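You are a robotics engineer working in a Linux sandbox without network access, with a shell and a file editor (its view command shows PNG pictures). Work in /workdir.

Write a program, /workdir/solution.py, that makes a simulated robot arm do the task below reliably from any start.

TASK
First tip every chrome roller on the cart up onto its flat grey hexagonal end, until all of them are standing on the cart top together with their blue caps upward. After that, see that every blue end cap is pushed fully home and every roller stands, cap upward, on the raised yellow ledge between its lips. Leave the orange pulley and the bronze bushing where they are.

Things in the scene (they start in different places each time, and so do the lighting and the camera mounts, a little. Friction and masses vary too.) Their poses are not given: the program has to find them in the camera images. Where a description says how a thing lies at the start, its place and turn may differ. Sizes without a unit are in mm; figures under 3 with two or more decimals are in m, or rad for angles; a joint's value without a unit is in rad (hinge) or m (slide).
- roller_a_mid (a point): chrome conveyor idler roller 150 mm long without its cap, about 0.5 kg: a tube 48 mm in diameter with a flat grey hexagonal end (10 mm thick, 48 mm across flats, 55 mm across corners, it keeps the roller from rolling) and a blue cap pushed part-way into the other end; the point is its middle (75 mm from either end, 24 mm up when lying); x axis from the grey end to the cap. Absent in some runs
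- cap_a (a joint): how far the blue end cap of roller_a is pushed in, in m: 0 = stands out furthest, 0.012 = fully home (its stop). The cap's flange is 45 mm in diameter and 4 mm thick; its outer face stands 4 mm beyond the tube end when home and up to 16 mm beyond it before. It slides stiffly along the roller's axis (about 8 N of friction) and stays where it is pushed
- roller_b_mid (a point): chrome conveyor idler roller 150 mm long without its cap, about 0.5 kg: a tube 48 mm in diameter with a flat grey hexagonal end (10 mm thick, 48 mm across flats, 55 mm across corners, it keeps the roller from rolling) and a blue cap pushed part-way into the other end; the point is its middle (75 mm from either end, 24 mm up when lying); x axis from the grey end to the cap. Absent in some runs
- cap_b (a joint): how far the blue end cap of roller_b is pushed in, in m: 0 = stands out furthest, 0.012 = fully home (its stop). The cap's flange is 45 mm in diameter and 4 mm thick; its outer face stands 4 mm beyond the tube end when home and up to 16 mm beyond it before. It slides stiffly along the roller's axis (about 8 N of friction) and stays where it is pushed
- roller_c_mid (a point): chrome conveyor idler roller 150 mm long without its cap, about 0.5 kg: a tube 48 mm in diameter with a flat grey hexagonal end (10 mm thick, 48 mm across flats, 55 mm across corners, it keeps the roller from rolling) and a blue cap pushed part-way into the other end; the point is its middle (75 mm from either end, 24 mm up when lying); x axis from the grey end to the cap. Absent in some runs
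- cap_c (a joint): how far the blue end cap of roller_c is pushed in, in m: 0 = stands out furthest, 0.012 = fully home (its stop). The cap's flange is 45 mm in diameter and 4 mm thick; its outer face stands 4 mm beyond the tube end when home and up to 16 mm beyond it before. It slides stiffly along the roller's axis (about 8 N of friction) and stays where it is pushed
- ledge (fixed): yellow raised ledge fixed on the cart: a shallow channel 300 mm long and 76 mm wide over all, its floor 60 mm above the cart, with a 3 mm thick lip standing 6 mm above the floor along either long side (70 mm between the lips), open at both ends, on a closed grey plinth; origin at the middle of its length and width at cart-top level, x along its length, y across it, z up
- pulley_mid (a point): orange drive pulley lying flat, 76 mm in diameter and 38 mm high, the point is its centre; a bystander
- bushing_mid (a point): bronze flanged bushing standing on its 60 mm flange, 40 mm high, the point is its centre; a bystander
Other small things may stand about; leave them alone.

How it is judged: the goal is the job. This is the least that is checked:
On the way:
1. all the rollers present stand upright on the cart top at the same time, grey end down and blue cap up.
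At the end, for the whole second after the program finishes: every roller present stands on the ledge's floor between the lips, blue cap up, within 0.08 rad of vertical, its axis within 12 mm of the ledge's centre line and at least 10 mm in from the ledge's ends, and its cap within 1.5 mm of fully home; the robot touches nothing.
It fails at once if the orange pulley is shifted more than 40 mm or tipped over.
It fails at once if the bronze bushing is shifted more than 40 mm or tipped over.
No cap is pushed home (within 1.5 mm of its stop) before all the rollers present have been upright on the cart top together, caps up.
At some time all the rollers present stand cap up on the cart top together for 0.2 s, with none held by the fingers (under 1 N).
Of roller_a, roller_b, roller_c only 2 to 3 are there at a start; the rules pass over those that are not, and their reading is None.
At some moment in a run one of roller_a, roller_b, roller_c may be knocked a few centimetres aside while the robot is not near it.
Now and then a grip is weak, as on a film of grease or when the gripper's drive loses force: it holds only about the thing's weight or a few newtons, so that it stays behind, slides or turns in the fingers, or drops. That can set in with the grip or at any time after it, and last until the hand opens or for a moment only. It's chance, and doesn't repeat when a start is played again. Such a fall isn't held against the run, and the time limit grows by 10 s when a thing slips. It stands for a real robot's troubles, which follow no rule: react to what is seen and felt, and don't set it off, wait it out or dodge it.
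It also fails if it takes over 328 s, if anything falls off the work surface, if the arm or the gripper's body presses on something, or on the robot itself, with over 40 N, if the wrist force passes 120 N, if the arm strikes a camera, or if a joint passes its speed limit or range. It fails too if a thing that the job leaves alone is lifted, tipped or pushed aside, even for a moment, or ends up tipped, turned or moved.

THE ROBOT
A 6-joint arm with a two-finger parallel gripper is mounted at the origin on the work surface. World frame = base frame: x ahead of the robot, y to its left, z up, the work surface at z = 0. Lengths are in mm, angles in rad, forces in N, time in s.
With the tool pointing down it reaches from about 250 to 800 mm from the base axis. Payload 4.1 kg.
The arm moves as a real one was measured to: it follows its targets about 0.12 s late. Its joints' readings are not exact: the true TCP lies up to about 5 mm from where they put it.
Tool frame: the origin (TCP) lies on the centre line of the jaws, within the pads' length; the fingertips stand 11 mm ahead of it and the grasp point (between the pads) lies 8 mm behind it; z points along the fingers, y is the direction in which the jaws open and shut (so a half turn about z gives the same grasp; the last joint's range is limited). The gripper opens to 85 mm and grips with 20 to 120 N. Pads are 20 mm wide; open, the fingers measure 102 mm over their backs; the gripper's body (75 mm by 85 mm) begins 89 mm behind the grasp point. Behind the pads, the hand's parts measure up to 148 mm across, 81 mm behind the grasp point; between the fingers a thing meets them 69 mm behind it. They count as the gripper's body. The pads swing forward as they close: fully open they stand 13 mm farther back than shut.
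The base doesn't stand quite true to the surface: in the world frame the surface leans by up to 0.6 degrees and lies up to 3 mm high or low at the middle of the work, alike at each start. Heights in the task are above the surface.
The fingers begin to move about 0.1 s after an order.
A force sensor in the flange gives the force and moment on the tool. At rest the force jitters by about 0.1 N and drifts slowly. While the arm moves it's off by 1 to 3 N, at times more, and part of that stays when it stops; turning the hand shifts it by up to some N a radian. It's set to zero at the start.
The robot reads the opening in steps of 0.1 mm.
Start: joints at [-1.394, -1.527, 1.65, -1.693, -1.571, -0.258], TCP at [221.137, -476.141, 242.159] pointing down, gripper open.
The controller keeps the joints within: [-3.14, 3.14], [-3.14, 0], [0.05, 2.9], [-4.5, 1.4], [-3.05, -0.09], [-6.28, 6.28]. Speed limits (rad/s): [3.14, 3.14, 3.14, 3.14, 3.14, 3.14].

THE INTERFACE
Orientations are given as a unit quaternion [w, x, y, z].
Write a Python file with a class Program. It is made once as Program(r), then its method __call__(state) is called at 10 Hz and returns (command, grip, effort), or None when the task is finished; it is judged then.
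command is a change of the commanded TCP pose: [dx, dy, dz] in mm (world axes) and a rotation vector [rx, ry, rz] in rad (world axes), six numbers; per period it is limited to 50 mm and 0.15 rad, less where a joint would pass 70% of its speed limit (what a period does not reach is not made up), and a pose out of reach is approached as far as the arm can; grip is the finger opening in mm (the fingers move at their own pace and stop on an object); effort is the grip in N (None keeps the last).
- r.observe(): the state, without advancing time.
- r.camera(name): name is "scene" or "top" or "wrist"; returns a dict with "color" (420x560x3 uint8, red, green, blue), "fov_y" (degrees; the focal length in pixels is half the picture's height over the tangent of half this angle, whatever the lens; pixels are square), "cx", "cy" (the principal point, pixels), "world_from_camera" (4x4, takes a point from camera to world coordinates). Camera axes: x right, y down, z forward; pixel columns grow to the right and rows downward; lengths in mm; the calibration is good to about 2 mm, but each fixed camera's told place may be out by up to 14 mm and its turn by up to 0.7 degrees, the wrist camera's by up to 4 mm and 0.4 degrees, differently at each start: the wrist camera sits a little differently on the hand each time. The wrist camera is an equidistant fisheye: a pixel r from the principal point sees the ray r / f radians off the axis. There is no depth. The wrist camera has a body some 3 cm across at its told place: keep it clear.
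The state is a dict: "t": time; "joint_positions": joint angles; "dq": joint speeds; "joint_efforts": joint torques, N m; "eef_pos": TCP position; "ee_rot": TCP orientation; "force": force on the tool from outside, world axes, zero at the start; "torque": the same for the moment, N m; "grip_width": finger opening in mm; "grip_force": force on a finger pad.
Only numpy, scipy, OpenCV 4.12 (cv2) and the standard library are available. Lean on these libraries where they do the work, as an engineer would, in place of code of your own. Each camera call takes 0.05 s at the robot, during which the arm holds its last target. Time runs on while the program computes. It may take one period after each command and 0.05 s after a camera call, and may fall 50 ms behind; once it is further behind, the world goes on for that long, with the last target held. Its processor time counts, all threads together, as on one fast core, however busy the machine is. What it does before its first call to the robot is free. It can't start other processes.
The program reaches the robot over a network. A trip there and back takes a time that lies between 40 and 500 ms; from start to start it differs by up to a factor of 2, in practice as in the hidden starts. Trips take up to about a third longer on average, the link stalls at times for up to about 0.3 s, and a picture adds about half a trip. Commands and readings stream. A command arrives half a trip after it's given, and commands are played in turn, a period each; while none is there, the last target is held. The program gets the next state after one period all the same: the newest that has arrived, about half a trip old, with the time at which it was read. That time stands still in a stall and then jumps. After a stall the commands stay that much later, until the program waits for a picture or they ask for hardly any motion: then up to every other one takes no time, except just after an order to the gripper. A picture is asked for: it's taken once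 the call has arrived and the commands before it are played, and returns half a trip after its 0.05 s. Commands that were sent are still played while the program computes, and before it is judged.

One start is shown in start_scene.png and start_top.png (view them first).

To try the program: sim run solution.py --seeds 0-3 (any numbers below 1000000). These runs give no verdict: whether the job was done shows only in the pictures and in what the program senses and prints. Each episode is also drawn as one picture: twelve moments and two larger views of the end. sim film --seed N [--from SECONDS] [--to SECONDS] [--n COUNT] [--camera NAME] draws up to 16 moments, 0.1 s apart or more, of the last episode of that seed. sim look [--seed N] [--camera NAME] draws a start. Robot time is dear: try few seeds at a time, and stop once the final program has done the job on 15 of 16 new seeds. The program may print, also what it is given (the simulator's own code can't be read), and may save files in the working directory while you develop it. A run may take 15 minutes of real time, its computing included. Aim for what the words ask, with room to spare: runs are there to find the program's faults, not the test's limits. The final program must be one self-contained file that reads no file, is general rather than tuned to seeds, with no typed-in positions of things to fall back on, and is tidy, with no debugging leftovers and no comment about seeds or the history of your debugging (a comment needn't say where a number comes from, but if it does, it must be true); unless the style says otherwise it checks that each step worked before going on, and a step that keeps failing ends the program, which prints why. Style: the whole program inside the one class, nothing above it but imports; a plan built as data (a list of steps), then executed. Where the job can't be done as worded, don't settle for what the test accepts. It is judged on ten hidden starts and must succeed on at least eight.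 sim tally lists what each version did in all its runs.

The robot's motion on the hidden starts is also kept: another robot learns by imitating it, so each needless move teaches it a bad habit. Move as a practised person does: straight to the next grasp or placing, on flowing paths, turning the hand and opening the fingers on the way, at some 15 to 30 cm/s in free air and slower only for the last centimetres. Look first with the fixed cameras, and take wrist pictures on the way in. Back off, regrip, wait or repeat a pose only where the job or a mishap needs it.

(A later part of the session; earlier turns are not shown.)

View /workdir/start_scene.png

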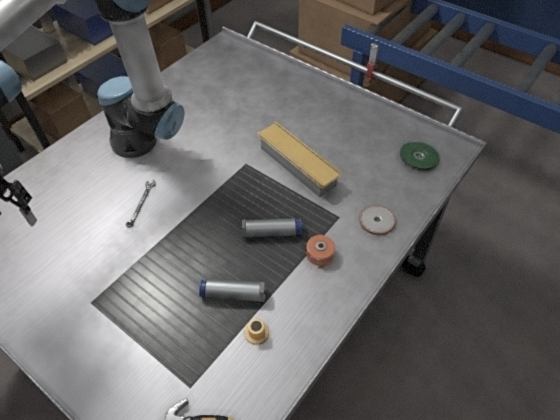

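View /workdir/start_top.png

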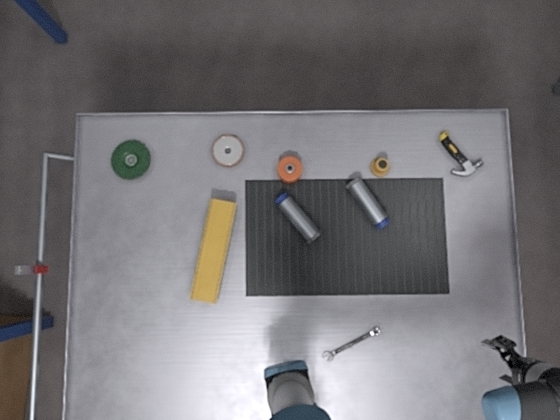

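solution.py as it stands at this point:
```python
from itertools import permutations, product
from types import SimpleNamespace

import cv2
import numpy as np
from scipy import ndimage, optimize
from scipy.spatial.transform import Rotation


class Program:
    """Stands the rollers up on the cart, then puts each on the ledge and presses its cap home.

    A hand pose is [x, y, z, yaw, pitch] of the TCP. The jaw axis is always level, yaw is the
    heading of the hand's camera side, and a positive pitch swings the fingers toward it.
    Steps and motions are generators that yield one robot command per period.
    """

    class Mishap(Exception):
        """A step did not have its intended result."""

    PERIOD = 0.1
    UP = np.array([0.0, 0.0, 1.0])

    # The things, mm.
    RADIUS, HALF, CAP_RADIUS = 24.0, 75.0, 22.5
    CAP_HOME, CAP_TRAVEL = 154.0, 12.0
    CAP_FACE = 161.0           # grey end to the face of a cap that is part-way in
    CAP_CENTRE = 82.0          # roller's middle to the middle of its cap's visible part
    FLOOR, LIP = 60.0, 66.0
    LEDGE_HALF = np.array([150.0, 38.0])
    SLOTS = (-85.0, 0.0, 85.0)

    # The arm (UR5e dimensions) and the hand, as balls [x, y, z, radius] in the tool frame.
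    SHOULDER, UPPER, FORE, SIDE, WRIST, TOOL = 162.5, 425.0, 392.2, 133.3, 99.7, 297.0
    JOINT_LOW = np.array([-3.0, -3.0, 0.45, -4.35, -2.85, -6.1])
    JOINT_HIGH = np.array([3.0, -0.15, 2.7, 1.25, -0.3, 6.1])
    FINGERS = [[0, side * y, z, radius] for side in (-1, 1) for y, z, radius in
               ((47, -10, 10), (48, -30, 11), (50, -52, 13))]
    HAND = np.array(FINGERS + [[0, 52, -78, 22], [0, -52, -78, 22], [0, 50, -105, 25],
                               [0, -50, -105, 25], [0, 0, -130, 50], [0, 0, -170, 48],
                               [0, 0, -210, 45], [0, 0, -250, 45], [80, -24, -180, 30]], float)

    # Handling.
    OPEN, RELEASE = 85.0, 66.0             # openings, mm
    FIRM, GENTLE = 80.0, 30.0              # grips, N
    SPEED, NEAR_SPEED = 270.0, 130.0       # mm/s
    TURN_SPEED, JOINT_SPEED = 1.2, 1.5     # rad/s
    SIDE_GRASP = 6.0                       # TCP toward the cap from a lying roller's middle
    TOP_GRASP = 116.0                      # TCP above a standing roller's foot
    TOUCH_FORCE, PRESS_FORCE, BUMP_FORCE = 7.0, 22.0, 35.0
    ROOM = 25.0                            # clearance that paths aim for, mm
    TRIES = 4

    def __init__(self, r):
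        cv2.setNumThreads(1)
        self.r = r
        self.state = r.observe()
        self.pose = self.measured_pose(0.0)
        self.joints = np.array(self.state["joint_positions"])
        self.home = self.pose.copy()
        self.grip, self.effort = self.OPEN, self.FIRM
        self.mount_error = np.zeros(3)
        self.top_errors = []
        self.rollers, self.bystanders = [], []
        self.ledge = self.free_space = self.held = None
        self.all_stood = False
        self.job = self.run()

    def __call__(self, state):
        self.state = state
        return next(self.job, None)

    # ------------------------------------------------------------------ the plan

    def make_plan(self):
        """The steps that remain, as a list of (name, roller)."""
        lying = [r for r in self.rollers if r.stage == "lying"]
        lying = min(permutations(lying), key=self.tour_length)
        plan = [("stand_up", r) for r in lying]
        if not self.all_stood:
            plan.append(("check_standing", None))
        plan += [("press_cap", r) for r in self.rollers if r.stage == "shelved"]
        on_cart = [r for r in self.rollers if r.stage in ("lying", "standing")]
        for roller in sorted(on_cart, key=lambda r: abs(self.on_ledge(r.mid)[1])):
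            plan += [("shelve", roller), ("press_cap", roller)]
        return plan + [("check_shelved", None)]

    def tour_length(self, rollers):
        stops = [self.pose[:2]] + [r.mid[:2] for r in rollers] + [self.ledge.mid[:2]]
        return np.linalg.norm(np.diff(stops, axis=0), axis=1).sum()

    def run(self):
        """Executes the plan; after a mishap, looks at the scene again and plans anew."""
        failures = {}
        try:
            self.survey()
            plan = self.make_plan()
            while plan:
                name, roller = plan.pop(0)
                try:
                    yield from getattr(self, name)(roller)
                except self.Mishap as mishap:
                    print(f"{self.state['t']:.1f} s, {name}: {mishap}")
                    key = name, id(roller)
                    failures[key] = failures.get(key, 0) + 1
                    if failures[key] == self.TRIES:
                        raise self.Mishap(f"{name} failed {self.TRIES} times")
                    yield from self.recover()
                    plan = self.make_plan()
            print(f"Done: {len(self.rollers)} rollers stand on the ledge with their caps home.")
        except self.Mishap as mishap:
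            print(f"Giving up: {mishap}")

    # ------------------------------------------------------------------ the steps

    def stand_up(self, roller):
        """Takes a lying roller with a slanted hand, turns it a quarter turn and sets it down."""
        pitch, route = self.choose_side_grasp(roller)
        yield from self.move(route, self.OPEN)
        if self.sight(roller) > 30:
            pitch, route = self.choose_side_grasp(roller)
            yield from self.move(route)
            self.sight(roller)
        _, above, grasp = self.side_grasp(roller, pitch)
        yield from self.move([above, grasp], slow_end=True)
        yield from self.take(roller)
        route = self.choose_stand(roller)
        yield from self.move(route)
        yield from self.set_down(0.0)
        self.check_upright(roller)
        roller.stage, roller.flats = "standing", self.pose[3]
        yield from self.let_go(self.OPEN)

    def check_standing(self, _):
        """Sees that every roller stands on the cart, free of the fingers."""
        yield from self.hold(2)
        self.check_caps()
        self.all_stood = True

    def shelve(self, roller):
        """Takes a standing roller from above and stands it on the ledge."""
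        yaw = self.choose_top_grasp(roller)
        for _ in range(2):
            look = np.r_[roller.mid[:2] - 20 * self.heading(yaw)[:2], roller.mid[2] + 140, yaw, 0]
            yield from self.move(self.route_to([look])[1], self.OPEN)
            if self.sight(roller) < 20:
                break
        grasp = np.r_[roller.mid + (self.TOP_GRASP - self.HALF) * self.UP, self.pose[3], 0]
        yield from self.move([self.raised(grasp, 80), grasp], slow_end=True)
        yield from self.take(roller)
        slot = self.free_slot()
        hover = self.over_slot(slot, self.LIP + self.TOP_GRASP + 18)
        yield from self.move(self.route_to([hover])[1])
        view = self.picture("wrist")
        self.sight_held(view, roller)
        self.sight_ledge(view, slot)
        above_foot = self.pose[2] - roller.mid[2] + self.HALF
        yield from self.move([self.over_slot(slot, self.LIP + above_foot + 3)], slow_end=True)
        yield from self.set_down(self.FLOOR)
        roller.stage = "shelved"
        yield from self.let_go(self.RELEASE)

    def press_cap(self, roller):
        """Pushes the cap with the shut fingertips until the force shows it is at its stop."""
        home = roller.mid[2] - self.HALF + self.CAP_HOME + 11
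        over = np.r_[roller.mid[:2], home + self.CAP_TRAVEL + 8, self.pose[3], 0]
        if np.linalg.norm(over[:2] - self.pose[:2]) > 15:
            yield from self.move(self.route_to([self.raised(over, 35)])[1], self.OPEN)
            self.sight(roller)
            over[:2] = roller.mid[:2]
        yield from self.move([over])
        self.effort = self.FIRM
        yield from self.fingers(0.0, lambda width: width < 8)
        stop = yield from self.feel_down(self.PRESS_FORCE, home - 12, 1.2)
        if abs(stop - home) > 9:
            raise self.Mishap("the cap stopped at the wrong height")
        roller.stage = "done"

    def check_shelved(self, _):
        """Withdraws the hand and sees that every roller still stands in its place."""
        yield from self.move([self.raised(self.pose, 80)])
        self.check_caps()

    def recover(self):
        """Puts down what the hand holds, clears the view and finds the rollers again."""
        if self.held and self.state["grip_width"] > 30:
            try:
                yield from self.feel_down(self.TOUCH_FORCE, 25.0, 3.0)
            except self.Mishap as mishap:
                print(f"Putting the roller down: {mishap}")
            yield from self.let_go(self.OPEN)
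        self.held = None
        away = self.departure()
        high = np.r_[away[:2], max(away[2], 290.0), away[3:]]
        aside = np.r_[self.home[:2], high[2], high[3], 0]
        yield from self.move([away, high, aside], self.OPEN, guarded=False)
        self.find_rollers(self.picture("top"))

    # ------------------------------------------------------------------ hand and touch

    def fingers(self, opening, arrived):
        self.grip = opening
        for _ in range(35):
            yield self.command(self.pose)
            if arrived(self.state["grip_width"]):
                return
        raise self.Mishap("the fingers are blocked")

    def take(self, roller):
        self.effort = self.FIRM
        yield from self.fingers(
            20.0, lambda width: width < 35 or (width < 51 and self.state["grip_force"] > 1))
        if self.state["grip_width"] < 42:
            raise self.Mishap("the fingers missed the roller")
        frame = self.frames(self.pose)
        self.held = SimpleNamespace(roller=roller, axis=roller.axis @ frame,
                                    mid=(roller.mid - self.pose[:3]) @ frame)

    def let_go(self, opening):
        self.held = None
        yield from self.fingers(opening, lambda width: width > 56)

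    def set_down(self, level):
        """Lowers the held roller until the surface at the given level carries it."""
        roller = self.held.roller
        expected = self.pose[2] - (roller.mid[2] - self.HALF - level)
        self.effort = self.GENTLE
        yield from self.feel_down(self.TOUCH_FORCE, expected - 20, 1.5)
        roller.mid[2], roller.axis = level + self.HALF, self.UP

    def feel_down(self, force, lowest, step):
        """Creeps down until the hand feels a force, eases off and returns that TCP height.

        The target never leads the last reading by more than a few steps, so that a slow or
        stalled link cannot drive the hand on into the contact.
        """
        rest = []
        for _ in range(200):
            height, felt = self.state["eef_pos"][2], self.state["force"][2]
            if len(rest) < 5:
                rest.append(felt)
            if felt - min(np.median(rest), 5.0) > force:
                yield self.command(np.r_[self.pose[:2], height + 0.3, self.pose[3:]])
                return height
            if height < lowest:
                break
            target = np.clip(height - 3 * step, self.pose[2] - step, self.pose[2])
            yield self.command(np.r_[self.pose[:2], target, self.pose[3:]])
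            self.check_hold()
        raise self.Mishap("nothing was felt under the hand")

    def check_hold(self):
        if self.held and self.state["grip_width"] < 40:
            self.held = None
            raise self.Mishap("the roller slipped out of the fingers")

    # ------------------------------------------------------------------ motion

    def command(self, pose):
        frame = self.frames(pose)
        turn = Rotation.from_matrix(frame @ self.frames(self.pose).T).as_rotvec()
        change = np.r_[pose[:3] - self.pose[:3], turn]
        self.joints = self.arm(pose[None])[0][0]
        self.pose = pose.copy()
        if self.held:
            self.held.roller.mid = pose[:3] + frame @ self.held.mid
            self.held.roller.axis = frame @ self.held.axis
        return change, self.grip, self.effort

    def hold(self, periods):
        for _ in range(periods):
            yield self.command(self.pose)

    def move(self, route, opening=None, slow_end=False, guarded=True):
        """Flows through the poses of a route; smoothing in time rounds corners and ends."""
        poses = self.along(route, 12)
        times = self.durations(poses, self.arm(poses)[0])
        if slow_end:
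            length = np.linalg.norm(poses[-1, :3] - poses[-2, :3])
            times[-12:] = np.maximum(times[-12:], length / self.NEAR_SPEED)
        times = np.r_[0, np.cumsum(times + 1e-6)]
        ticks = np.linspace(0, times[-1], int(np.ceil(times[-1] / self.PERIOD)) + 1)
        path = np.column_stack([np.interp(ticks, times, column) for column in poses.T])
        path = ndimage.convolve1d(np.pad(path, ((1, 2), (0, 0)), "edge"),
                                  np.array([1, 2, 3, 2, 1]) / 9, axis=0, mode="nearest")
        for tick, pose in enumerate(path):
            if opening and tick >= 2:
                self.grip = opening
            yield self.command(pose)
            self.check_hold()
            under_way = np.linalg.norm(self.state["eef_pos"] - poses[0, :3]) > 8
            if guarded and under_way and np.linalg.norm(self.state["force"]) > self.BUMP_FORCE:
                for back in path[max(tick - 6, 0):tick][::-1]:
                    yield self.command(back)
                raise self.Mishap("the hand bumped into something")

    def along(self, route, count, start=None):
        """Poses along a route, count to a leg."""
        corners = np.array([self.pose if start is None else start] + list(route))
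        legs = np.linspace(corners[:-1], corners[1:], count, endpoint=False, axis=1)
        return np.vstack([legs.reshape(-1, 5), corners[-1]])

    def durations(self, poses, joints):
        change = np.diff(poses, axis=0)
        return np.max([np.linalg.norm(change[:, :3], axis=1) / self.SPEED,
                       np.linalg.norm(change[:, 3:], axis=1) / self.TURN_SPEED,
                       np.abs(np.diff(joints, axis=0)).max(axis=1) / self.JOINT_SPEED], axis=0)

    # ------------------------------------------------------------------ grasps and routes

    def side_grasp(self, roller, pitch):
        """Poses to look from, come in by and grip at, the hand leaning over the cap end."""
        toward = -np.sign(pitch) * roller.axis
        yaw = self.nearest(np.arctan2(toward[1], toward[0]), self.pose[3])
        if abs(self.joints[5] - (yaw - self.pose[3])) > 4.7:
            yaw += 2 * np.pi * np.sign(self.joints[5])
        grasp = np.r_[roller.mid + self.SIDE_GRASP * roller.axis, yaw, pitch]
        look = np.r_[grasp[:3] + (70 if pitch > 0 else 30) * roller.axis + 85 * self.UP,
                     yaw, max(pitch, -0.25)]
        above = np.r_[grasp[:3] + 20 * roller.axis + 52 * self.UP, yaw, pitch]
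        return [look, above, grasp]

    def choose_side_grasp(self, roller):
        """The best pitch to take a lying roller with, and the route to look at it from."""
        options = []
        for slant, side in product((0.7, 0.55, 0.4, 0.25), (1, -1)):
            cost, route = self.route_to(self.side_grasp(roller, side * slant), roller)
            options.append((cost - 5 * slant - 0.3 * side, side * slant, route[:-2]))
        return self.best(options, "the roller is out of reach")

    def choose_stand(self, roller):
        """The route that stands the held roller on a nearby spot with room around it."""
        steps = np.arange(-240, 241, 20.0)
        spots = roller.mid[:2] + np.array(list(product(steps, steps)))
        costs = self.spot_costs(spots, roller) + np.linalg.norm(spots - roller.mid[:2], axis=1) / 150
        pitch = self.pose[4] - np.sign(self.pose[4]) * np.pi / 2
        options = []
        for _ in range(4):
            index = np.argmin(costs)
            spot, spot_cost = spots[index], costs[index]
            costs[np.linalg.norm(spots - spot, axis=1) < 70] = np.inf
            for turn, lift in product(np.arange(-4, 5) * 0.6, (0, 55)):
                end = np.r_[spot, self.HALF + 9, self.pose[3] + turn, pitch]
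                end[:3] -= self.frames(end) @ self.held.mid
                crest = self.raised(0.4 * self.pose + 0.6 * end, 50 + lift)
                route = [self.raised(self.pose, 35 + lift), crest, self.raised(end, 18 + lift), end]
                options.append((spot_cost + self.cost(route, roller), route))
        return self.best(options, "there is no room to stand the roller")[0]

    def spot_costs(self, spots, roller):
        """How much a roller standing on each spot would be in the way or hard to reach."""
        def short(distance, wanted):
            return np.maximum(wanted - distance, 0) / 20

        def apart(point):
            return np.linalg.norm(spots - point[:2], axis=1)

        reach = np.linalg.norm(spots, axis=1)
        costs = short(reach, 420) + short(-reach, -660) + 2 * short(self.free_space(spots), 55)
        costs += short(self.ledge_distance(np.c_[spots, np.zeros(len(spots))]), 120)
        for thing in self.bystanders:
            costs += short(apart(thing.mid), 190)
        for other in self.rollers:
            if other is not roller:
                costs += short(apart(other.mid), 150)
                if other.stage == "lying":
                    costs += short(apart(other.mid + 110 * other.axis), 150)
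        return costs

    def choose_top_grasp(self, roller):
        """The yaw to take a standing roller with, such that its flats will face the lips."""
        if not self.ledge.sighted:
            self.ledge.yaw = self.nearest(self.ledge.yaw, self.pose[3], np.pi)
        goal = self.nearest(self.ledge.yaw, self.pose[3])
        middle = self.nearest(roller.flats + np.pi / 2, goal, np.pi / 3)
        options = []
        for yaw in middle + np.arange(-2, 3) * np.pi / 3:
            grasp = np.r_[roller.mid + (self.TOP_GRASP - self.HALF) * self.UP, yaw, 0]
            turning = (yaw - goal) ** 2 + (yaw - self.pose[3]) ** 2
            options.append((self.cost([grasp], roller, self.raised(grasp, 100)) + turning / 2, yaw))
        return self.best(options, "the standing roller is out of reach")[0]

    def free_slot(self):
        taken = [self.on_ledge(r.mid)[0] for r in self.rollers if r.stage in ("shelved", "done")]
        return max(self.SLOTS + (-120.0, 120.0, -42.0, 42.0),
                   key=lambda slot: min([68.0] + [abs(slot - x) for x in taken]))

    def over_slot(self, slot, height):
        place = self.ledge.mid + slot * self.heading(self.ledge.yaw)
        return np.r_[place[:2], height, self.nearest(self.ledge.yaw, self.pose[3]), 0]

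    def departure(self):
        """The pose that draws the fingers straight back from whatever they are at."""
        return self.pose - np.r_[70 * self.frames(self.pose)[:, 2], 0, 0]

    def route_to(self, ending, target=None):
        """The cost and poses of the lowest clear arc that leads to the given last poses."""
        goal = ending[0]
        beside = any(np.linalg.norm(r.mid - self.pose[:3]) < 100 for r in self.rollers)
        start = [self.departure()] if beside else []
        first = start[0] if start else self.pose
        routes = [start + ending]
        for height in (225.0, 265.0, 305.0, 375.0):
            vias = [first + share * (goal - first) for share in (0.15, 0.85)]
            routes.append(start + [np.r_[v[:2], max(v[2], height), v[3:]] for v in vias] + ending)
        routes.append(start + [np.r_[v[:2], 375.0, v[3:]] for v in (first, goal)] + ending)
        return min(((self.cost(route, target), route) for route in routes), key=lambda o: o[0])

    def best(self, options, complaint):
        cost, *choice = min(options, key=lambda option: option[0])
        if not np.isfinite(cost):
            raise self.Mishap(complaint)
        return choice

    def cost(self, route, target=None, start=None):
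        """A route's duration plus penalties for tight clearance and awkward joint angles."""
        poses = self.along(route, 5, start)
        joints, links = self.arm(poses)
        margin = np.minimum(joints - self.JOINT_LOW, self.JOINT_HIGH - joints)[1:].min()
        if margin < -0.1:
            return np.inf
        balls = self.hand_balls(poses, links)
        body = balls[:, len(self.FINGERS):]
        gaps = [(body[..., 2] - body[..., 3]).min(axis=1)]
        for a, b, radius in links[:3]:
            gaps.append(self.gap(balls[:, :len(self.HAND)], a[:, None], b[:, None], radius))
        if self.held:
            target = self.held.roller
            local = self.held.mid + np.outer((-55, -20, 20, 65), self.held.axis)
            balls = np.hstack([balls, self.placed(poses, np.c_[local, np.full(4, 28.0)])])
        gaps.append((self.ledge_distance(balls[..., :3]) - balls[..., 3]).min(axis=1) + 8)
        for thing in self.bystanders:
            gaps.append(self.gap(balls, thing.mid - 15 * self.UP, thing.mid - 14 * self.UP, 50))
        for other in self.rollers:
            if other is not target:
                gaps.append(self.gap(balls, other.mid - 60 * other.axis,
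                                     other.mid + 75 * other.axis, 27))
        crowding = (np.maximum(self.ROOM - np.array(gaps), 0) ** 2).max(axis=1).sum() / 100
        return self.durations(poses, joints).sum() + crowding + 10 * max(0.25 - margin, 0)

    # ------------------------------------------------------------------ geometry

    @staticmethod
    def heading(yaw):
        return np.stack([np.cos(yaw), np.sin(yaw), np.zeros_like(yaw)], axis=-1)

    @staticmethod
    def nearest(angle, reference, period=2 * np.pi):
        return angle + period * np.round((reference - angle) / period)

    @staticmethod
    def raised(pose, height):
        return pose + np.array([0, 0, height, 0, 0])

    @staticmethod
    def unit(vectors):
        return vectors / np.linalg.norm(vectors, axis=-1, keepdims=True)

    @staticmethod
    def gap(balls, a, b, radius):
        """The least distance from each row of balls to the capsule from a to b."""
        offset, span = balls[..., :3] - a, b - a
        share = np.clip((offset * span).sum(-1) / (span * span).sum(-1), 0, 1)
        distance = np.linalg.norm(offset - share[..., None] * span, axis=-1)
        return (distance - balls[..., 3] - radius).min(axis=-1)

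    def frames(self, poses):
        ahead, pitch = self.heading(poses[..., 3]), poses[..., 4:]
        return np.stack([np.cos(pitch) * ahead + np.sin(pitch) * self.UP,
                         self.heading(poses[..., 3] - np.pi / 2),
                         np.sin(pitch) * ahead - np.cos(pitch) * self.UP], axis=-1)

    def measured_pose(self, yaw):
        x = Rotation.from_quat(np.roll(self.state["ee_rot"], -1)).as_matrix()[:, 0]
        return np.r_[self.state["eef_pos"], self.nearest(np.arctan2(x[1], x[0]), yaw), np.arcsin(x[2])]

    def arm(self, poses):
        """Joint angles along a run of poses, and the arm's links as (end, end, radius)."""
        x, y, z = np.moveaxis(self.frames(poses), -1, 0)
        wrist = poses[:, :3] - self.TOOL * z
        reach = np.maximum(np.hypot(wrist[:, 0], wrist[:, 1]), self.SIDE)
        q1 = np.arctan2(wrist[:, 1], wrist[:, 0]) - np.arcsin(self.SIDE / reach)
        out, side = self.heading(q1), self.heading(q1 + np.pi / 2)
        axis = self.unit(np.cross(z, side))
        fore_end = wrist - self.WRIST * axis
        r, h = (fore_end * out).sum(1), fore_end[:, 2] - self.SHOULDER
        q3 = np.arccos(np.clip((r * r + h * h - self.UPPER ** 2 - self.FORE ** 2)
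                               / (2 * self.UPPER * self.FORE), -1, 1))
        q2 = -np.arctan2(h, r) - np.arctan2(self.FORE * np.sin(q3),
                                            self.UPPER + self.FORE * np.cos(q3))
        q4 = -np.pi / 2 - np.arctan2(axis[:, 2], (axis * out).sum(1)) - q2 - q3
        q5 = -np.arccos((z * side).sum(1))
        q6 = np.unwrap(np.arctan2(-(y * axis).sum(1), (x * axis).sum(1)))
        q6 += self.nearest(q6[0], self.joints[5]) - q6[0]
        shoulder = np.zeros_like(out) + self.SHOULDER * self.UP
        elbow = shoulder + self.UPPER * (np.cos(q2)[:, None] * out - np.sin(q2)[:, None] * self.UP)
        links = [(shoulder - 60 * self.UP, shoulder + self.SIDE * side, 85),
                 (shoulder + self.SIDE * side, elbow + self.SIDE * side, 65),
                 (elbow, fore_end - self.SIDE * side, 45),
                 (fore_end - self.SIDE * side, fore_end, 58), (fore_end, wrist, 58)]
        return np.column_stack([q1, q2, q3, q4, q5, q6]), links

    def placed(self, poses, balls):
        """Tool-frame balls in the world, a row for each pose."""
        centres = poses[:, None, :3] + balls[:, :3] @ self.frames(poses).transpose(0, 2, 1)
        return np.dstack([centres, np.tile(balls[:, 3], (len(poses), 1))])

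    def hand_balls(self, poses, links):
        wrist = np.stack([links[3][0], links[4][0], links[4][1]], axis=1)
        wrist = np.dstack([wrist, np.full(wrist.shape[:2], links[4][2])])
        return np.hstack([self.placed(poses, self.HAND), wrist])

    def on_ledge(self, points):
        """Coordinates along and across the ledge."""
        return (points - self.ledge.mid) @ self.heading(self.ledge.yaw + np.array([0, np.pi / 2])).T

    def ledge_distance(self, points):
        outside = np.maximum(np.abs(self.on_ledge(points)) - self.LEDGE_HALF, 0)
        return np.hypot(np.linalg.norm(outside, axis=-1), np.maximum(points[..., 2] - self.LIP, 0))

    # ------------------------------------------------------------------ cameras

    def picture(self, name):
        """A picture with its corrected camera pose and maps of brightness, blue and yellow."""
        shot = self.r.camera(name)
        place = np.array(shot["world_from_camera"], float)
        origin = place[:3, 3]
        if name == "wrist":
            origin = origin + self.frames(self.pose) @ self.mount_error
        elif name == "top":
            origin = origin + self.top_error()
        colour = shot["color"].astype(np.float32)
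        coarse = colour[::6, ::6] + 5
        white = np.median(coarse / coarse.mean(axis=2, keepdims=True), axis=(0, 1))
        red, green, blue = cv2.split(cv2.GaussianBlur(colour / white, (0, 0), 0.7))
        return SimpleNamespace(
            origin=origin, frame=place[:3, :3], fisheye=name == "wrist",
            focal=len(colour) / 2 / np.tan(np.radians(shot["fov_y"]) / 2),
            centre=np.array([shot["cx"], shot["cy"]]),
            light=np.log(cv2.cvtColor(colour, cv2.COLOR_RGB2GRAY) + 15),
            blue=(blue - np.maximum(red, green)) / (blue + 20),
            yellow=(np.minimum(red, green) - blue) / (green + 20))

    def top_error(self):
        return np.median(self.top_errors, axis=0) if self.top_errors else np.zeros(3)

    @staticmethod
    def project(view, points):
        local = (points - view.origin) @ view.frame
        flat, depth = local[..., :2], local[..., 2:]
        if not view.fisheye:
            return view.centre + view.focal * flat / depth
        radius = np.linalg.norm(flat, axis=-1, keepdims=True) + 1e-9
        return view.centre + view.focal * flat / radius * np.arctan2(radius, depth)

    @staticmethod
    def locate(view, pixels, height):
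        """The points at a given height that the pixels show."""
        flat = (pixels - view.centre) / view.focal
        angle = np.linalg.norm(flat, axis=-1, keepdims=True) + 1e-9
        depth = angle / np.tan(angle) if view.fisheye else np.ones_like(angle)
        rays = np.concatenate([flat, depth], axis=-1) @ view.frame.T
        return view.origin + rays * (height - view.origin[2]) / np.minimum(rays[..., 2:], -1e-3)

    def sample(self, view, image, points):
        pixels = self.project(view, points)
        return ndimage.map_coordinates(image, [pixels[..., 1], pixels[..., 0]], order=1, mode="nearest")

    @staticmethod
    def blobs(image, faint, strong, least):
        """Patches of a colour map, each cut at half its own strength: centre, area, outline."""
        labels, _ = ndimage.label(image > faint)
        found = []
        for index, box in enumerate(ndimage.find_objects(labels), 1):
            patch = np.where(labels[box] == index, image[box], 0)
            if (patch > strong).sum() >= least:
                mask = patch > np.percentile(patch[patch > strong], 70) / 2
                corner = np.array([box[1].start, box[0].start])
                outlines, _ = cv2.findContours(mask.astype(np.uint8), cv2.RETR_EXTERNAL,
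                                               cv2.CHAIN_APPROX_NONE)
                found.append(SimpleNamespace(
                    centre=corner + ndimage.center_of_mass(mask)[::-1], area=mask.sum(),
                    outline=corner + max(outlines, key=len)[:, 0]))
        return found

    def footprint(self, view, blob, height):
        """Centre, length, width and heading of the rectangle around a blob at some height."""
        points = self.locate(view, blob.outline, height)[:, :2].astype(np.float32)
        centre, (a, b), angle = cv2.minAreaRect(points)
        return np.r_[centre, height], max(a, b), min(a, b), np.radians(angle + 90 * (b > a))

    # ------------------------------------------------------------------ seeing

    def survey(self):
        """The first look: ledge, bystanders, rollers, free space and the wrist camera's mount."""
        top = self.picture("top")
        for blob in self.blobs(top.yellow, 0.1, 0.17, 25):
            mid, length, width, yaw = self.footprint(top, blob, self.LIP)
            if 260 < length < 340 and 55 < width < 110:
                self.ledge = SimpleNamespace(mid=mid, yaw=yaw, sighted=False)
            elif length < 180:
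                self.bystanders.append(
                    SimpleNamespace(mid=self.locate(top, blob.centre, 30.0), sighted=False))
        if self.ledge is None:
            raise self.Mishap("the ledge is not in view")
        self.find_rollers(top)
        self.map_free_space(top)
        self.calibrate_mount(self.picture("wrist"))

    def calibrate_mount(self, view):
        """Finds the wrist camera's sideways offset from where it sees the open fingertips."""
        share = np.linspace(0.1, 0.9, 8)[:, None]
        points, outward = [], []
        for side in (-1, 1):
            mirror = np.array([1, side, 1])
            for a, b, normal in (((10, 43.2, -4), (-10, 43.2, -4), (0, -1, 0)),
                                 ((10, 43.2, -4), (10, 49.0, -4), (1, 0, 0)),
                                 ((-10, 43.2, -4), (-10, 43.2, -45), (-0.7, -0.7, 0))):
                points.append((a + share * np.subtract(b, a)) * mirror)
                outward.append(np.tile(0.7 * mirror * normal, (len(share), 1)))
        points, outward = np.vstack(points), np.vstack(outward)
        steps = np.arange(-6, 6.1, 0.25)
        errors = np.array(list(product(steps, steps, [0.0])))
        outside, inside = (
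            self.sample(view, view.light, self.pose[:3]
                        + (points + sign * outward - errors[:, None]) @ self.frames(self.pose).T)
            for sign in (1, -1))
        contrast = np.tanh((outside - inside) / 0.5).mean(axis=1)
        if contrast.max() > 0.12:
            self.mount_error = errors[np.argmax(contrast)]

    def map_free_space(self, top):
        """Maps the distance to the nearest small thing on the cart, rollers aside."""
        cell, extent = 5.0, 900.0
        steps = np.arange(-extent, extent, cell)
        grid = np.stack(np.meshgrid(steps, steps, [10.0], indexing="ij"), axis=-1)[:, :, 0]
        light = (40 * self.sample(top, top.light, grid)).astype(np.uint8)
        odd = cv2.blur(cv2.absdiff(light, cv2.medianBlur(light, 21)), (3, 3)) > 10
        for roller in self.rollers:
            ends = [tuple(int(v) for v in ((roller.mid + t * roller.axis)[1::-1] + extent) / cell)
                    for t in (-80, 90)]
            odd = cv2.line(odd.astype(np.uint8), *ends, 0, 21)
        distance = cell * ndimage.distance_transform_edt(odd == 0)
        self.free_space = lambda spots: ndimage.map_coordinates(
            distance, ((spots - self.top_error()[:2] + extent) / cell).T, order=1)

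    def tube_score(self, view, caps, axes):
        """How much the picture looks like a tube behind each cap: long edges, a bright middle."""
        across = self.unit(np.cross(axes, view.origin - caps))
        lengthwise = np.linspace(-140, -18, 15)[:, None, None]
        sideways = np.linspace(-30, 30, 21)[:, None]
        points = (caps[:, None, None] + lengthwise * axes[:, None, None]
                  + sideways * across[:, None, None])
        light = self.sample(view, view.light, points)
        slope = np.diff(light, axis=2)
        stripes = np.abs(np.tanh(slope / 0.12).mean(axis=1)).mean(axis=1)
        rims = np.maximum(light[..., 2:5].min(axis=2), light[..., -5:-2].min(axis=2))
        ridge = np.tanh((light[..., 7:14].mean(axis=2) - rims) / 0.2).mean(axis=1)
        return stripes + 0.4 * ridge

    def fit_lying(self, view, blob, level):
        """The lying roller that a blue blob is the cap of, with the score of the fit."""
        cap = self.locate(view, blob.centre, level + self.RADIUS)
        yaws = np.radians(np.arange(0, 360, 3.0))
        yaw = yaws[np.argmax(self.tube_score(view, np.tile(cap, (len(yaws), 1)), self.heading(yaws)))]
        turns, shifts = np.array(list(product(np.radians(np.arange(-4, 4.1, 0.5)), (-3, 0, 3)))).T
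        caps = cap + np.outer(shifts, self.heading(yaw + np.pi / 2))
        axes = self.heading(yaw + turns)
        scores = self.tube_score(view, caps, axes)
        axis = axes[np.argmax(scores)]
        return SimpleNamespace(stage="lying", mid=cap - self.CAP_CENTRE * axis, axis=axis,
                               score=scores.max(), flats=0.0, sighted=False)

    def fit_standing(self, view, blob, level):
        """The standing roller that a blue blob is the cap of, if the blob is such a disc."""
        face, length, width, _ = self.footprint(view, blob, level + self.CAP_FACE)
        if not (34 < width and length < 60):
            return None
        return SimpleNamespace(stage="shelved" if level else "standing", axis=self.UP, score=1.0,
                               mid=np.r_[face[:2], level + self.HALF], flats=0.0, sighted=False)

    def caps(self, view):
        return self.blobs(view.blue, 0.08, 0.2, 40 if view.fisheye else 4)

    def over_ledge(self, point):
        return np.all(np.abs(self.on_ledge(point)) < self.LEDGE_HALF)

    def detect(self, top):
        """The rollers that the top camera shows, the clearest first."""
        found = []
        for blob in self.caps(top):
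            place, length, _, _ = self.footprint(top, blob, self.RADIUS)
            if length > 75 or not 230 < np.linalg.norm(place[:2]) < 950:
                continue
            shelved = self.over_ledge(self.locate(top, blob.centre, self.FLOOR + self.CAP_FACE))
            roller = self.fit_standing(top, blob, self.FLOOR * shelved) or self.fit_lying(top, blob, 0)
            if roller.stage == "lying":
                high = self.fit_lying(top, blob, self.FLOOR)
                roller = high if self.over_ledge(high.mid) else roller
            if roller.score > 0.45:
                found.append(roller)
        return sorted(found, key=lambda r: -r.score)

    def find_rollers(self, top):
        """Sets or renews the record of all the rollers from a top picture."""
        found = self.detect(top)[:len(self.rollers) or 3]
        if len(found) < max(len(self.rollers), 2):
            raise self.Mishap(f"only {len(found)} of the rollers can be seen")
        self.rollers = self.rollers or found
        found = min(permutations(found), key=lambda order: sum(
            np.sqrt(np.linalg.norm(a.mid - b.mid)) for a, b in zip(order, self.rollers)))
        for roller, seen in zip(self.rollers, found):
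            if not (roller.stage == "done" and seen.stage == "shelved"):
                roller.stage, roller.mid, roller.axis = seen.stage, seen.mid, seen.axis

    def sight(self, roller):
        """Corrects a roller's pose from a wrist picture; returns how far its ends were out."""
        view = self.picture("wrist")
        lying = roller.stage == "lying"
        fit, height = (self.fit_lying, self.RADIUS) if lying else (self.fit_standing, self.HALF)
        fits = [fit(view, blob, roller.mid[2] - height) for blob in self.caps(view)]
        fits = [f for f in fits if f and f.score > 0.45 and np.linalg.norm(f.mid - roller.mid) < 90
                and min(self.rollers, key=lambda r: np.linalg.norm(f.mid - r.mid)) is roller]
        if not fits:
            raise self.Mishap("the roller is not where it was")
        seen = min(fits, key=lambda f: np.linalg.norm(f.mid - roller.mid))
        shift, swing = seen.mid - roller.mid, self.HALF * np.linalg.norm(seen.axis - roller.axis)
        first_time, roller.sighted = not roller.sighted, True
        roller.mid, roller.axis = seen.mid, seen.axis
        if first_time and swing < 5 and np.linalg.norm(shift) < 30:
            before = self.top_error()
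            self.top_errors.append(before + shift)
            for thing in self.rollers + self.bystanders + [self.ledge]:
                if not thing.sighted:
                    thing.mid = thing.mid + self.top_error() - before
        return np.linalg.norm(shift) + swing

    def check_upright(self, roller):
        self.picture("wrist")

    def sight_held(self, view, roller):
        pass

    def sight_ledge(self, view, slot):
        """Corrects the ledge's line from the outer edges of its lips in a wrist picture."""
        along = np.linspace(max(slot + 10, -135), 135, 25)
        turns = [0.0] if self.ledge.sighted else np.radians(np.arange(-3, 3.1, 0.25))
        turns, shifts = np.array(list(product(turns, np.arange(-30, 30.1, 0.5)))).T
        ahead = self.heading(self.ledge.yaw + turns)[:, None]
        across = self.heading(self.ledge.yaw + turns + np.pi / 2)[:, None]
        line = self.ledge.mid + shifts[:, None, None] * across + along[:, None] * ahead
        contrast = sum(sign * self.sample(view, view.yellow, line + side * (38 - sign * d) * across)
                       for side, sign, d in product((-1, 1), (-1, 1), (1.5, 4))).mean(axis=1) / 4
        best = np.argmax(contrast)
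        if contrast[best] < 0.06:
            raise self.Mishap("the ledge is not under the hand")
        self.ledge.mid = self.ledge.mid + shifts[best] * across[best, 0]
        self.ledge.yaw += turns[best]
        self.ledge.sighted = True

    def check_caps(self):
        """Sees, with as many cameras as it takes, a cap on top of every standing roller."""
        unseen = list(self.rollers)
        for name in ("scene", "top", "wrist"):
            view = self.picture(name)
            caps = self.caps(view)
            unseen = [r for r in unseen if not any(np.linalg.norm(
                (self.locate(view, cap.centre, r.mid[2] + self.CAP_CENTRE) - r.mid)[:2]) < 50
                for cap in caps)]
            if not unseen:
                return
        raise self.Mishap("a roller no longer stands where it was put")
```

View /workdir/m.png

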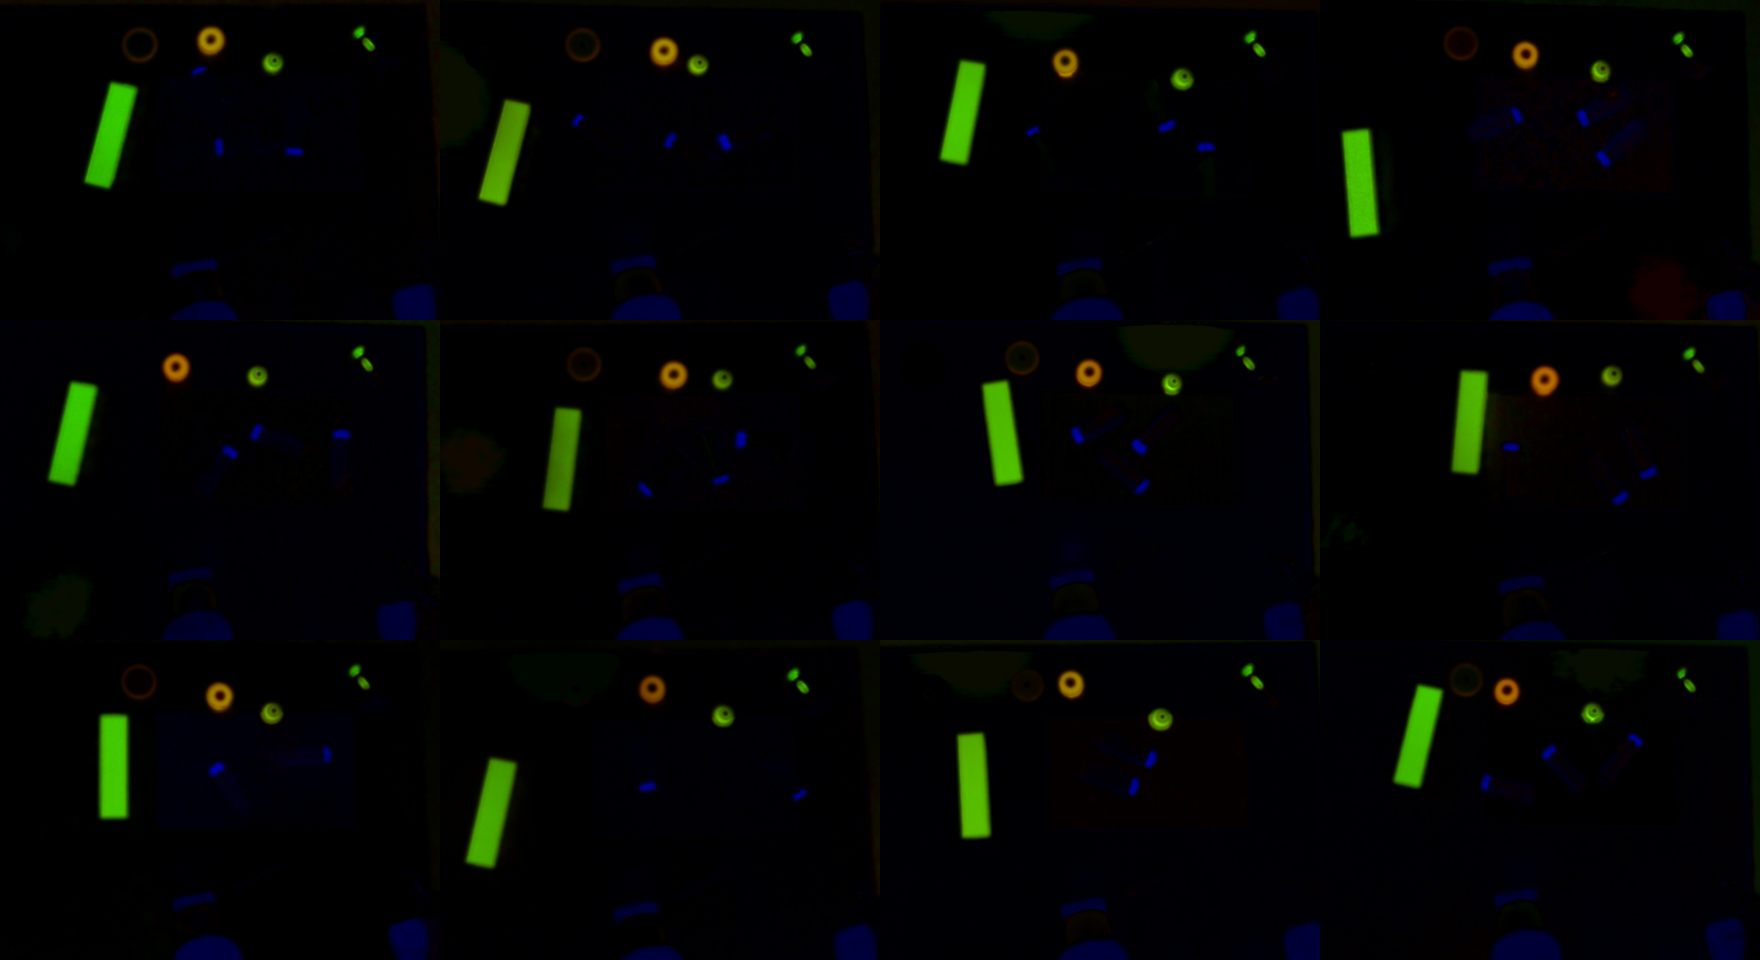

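```bash
cd /workdir; python3 - <<'E'
s=open('solution.py').read()
s=s.replace("options.append((spot_cost + self.cost(route, roller), route))","leaving = [self.departure(end), self.raised(self.departure(end), 100)]\n                options.append((spot_cost + self.cost(route + leaving), route))")
s=s.replace("def departure(self):","def departure(self, pose):").replace("self.pose - np.r_[70 * self.frames(self.pose)[:, 2], 0, 0]","pose - np.r_[70 * self.frames(pose)[:, 2], 0, 0]").replace("self.departure()","self.departure(self.pose)")
open('solution.py','w').write(s)
E
python3 off.py
```

```text
0 0.22 [ 2.8 -0.8] [1.09, 1.02, 0.95] | p0.7 c2.2 turn1.2 c2.3 (0.07,0.11) | p-0.7 c3.6 turn-0.6 c1.6 (0.08,0.14) | p-0.55 c4.5 turn-1.2 c1.8 (0.04,0.12)
1 0.17 [2.2 3.2] [0.99, 0.98] | p0.7 c2.6 turn0.0 c1.5 (0.06,0.10) | p-0.55 c4.1 turn0.6 c1.6 (0.05,0.12)
2 0.19 [ 3.  -0.2] [1.0, 0.94, 0.72] | p0.7 c1.9 turn-0.6 c1.7 (0.07,0.11) | p0.55 c4.4 turn0.0 c1.5 (0.06,0.11) | p0.7 c5.0 turn0.0 c1.8 (0.07,0.13)
3 0.19 [0.5 0. ] [0.96, 0.94, 0.92] | p0.7 c2.4 turn0.0 c1.5 (0.07,0.11) | p-0.7 c3.5 turn0.0 c1.6 (0.07,0.13) | p-0.7 c4.7 turn0.0 c1.5 (0.07,0.11)
4 0.20 [-1.5  1.2] [1.05, 0.95, 0.91] | p-0.7 c1.7 turn-0.6 c1.8 (0.06,0.13) | p0.7 c4.2 turn-0.6 c1.7 (0.08,0.13) | p-0.7 c4.6 turn0.6 c1.6 (0.07,0.12)
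5 0.15 [-3.  -0.2] [1.08, 0.97, 0.68] | p-0.7 c2.5 turn0.0 c1.5 (0.05,0.09) | p0.7 c5.0 turn-0.6 c1.6 (0.06,0.09) | p0.7 c6.3 turn1.2 c1.9 (0.05,0.07)
6 0.20 [ 1.5 -0.8] [0.91, 0.89] | p-0.7 c2.1 turn-0.6 c1.6 (0.07,0.13) | p0.7 c4.0 turn0.0 c1.6 (0.07,0.13)
7 0.19 [0.5 1.2] [0.97, 0.94, 0.81] | p-0.7 c1.7 turn0.0 c1.5 (0.07,0.14) | p0.7 c8.0 turn0.6 c5.4 (0.07,0.11) | p-0.7 c3.9 turn-1.2 c1.8 (0.07,0.10)
8 0.16 [2.  0.8] [1.11, 1.1, 1.06] | p0.7 c1.8 turn-0.6 c1.8 (0.07,0.11) | p0.7 c7.7 turn1.8 c5.4 (0.06,0.12) | p0.7 c4.4 turn0.0 c1.5 (0.04,0.09)
9 0.16 [ 0.5 -1.2] [1.02, 0.98, 0.95] | p-0.7 c1.8 turn0.0 c1.5 (0.07,0.13) | p-0.7 c4.8 turn-0.6 c1.8 (0.05,0.12) | p-0.7 c4.1 turn0.6 c1.6 (0.07,0.12)
10 0.19 [2.  3.5] [0.93, 0.91, 0.87] | p-0.55 c1.8 turn0.0 c1.6 (0.05,0.12) | p0.7 c5.0 turn-1.2 c2.0 (0.07,0.12) | p0.7 c4.2 turn-0.6 c1.6 (0.07,0.13)
11 0.19 [3. 0.] [1.09, 0.9, 0.74] | p-0.7 c1.7 turn0.0 c1.5 (0.06,0.11) | p0.7 c4.0 turn1.2 c2.0 (0.07,0.13) | p0.7 c4.4 turn0.0 c1.5 (0.06,0.13)
12 0.17 [ 0.8 -0.5] [1.04, 1.0, 0.95] | p0.7 c2.1 turn0.0 c1.5 (0.07,0.10) | p-0.7 c4.2 turn0.0 c1.5 (0.06,0.10) | p-0.55 c3.8 turn0.6 c1.7 (0.07,0.10)
13 0.14 [ 0.5 -2. ] [1.11, 0.97, 0.92] | p0.7 c2.0 turn-0.6 c1.6 (0.06,0.08) | p-0.7 c5.1 turn1.2 c2.7 (0.06,0.10) | p0.7 c3.7 turn1.2 c2.1 (0.07,0.13)
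14 0.20 [ 1.  -0.2] [1.11, 1.1, 1.03] | p0.7 c2.2 turn-1.2 c3.4 (0.07,0.11) | p-0.7 c4.2 turn-0.6 c1.6 (0.08,0.12) | p-0.7 c4.4 turn0.0 c1.5 (0.06,0.10)
15 0.16 [1. 3.] [1.08, 0.98] | p0.7 c2.2 turn0.0 c1.6 (0.05,0.09) | p0.4 c4.2 turn1.2 c1.9 (0.06,0.10)
16 0.20 [3.8 0. ] [1.06, 1.04, 0.91] | p0.7 c2.1 turn0.0 c1.5 (0.06,0.10) | p0.7 c4.5 turn-0.6 c1.6 (0.06,0.12) | p0.7 c4.6 turn-1.2 c2.0 (0.07,0.10)
17 0.17 [-1.2  1. ] [1.08, 1.02, 0.96] | p0.7 c1.8 turn0.6 c1.6 (0.07,0.09) | p0.7 c4.5 turn0.0 c1.5 (0.06,0.12) | p-0.7 c3.8 turn-1.2 c1.8 (0.06,0.12)
18 0.18 [ 4.2 -1.2] [0.99, 0.95, 0.89] | p0.7 c1.6 turn0.6 c1.6 (0.07,0.11) | p-0.55 c3.5 turn0.0 c1.5 (0.05,0.12) | p0.7 c4.2 turn0.6 c1.6 (0.07,0.11)
19 0.16 [0.2 2.8] [1.14, 0.99] | p0.7 c1.4 turn-1.2 c2.0 (0.06,0.10) | p0.7 c5.5 turn0.0 c1.5 (0.07,0.12)
20 0.17 [ 1.  -0.2] [1.06, 1.0, 1.0] | p-0.7 c2.2 turn0.0 c1.5 (0.07,0.12) | p0.55 c4.2 turn0.6 c1.6 (0.07,0.13)
21 0.15 [-1.  0.] [1.0, 0.92, 0.87] | p0.7 c2.0 turn0.0 c1.5 (0.07,0.10) | p0.55 c4.2 turn1.2 c1.9 (0.06,0.11)
22 0.17 [1. 0.] [1.01, 1.0] | p0.7 c3.5 turn0.6 c2.6 (0.06,0.11) | p0.7 c4.5 turn0.0 c1.5 (0.07,0.12)
23 0.16 [ 2.8 -1.5] [1.12, 1.12, 1.0] | p-0.55 c2.1 turn-0.6 c1.6 (0.04,0.11) | p0.55 c4.5 turn0.0 c1.5 (0.08,0.12) | p0.55 c4.6 turn1.2 c1.8 (0.07,0.12)
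[1.1 0.3 0. ] [1.7 1.5 0. ]
```

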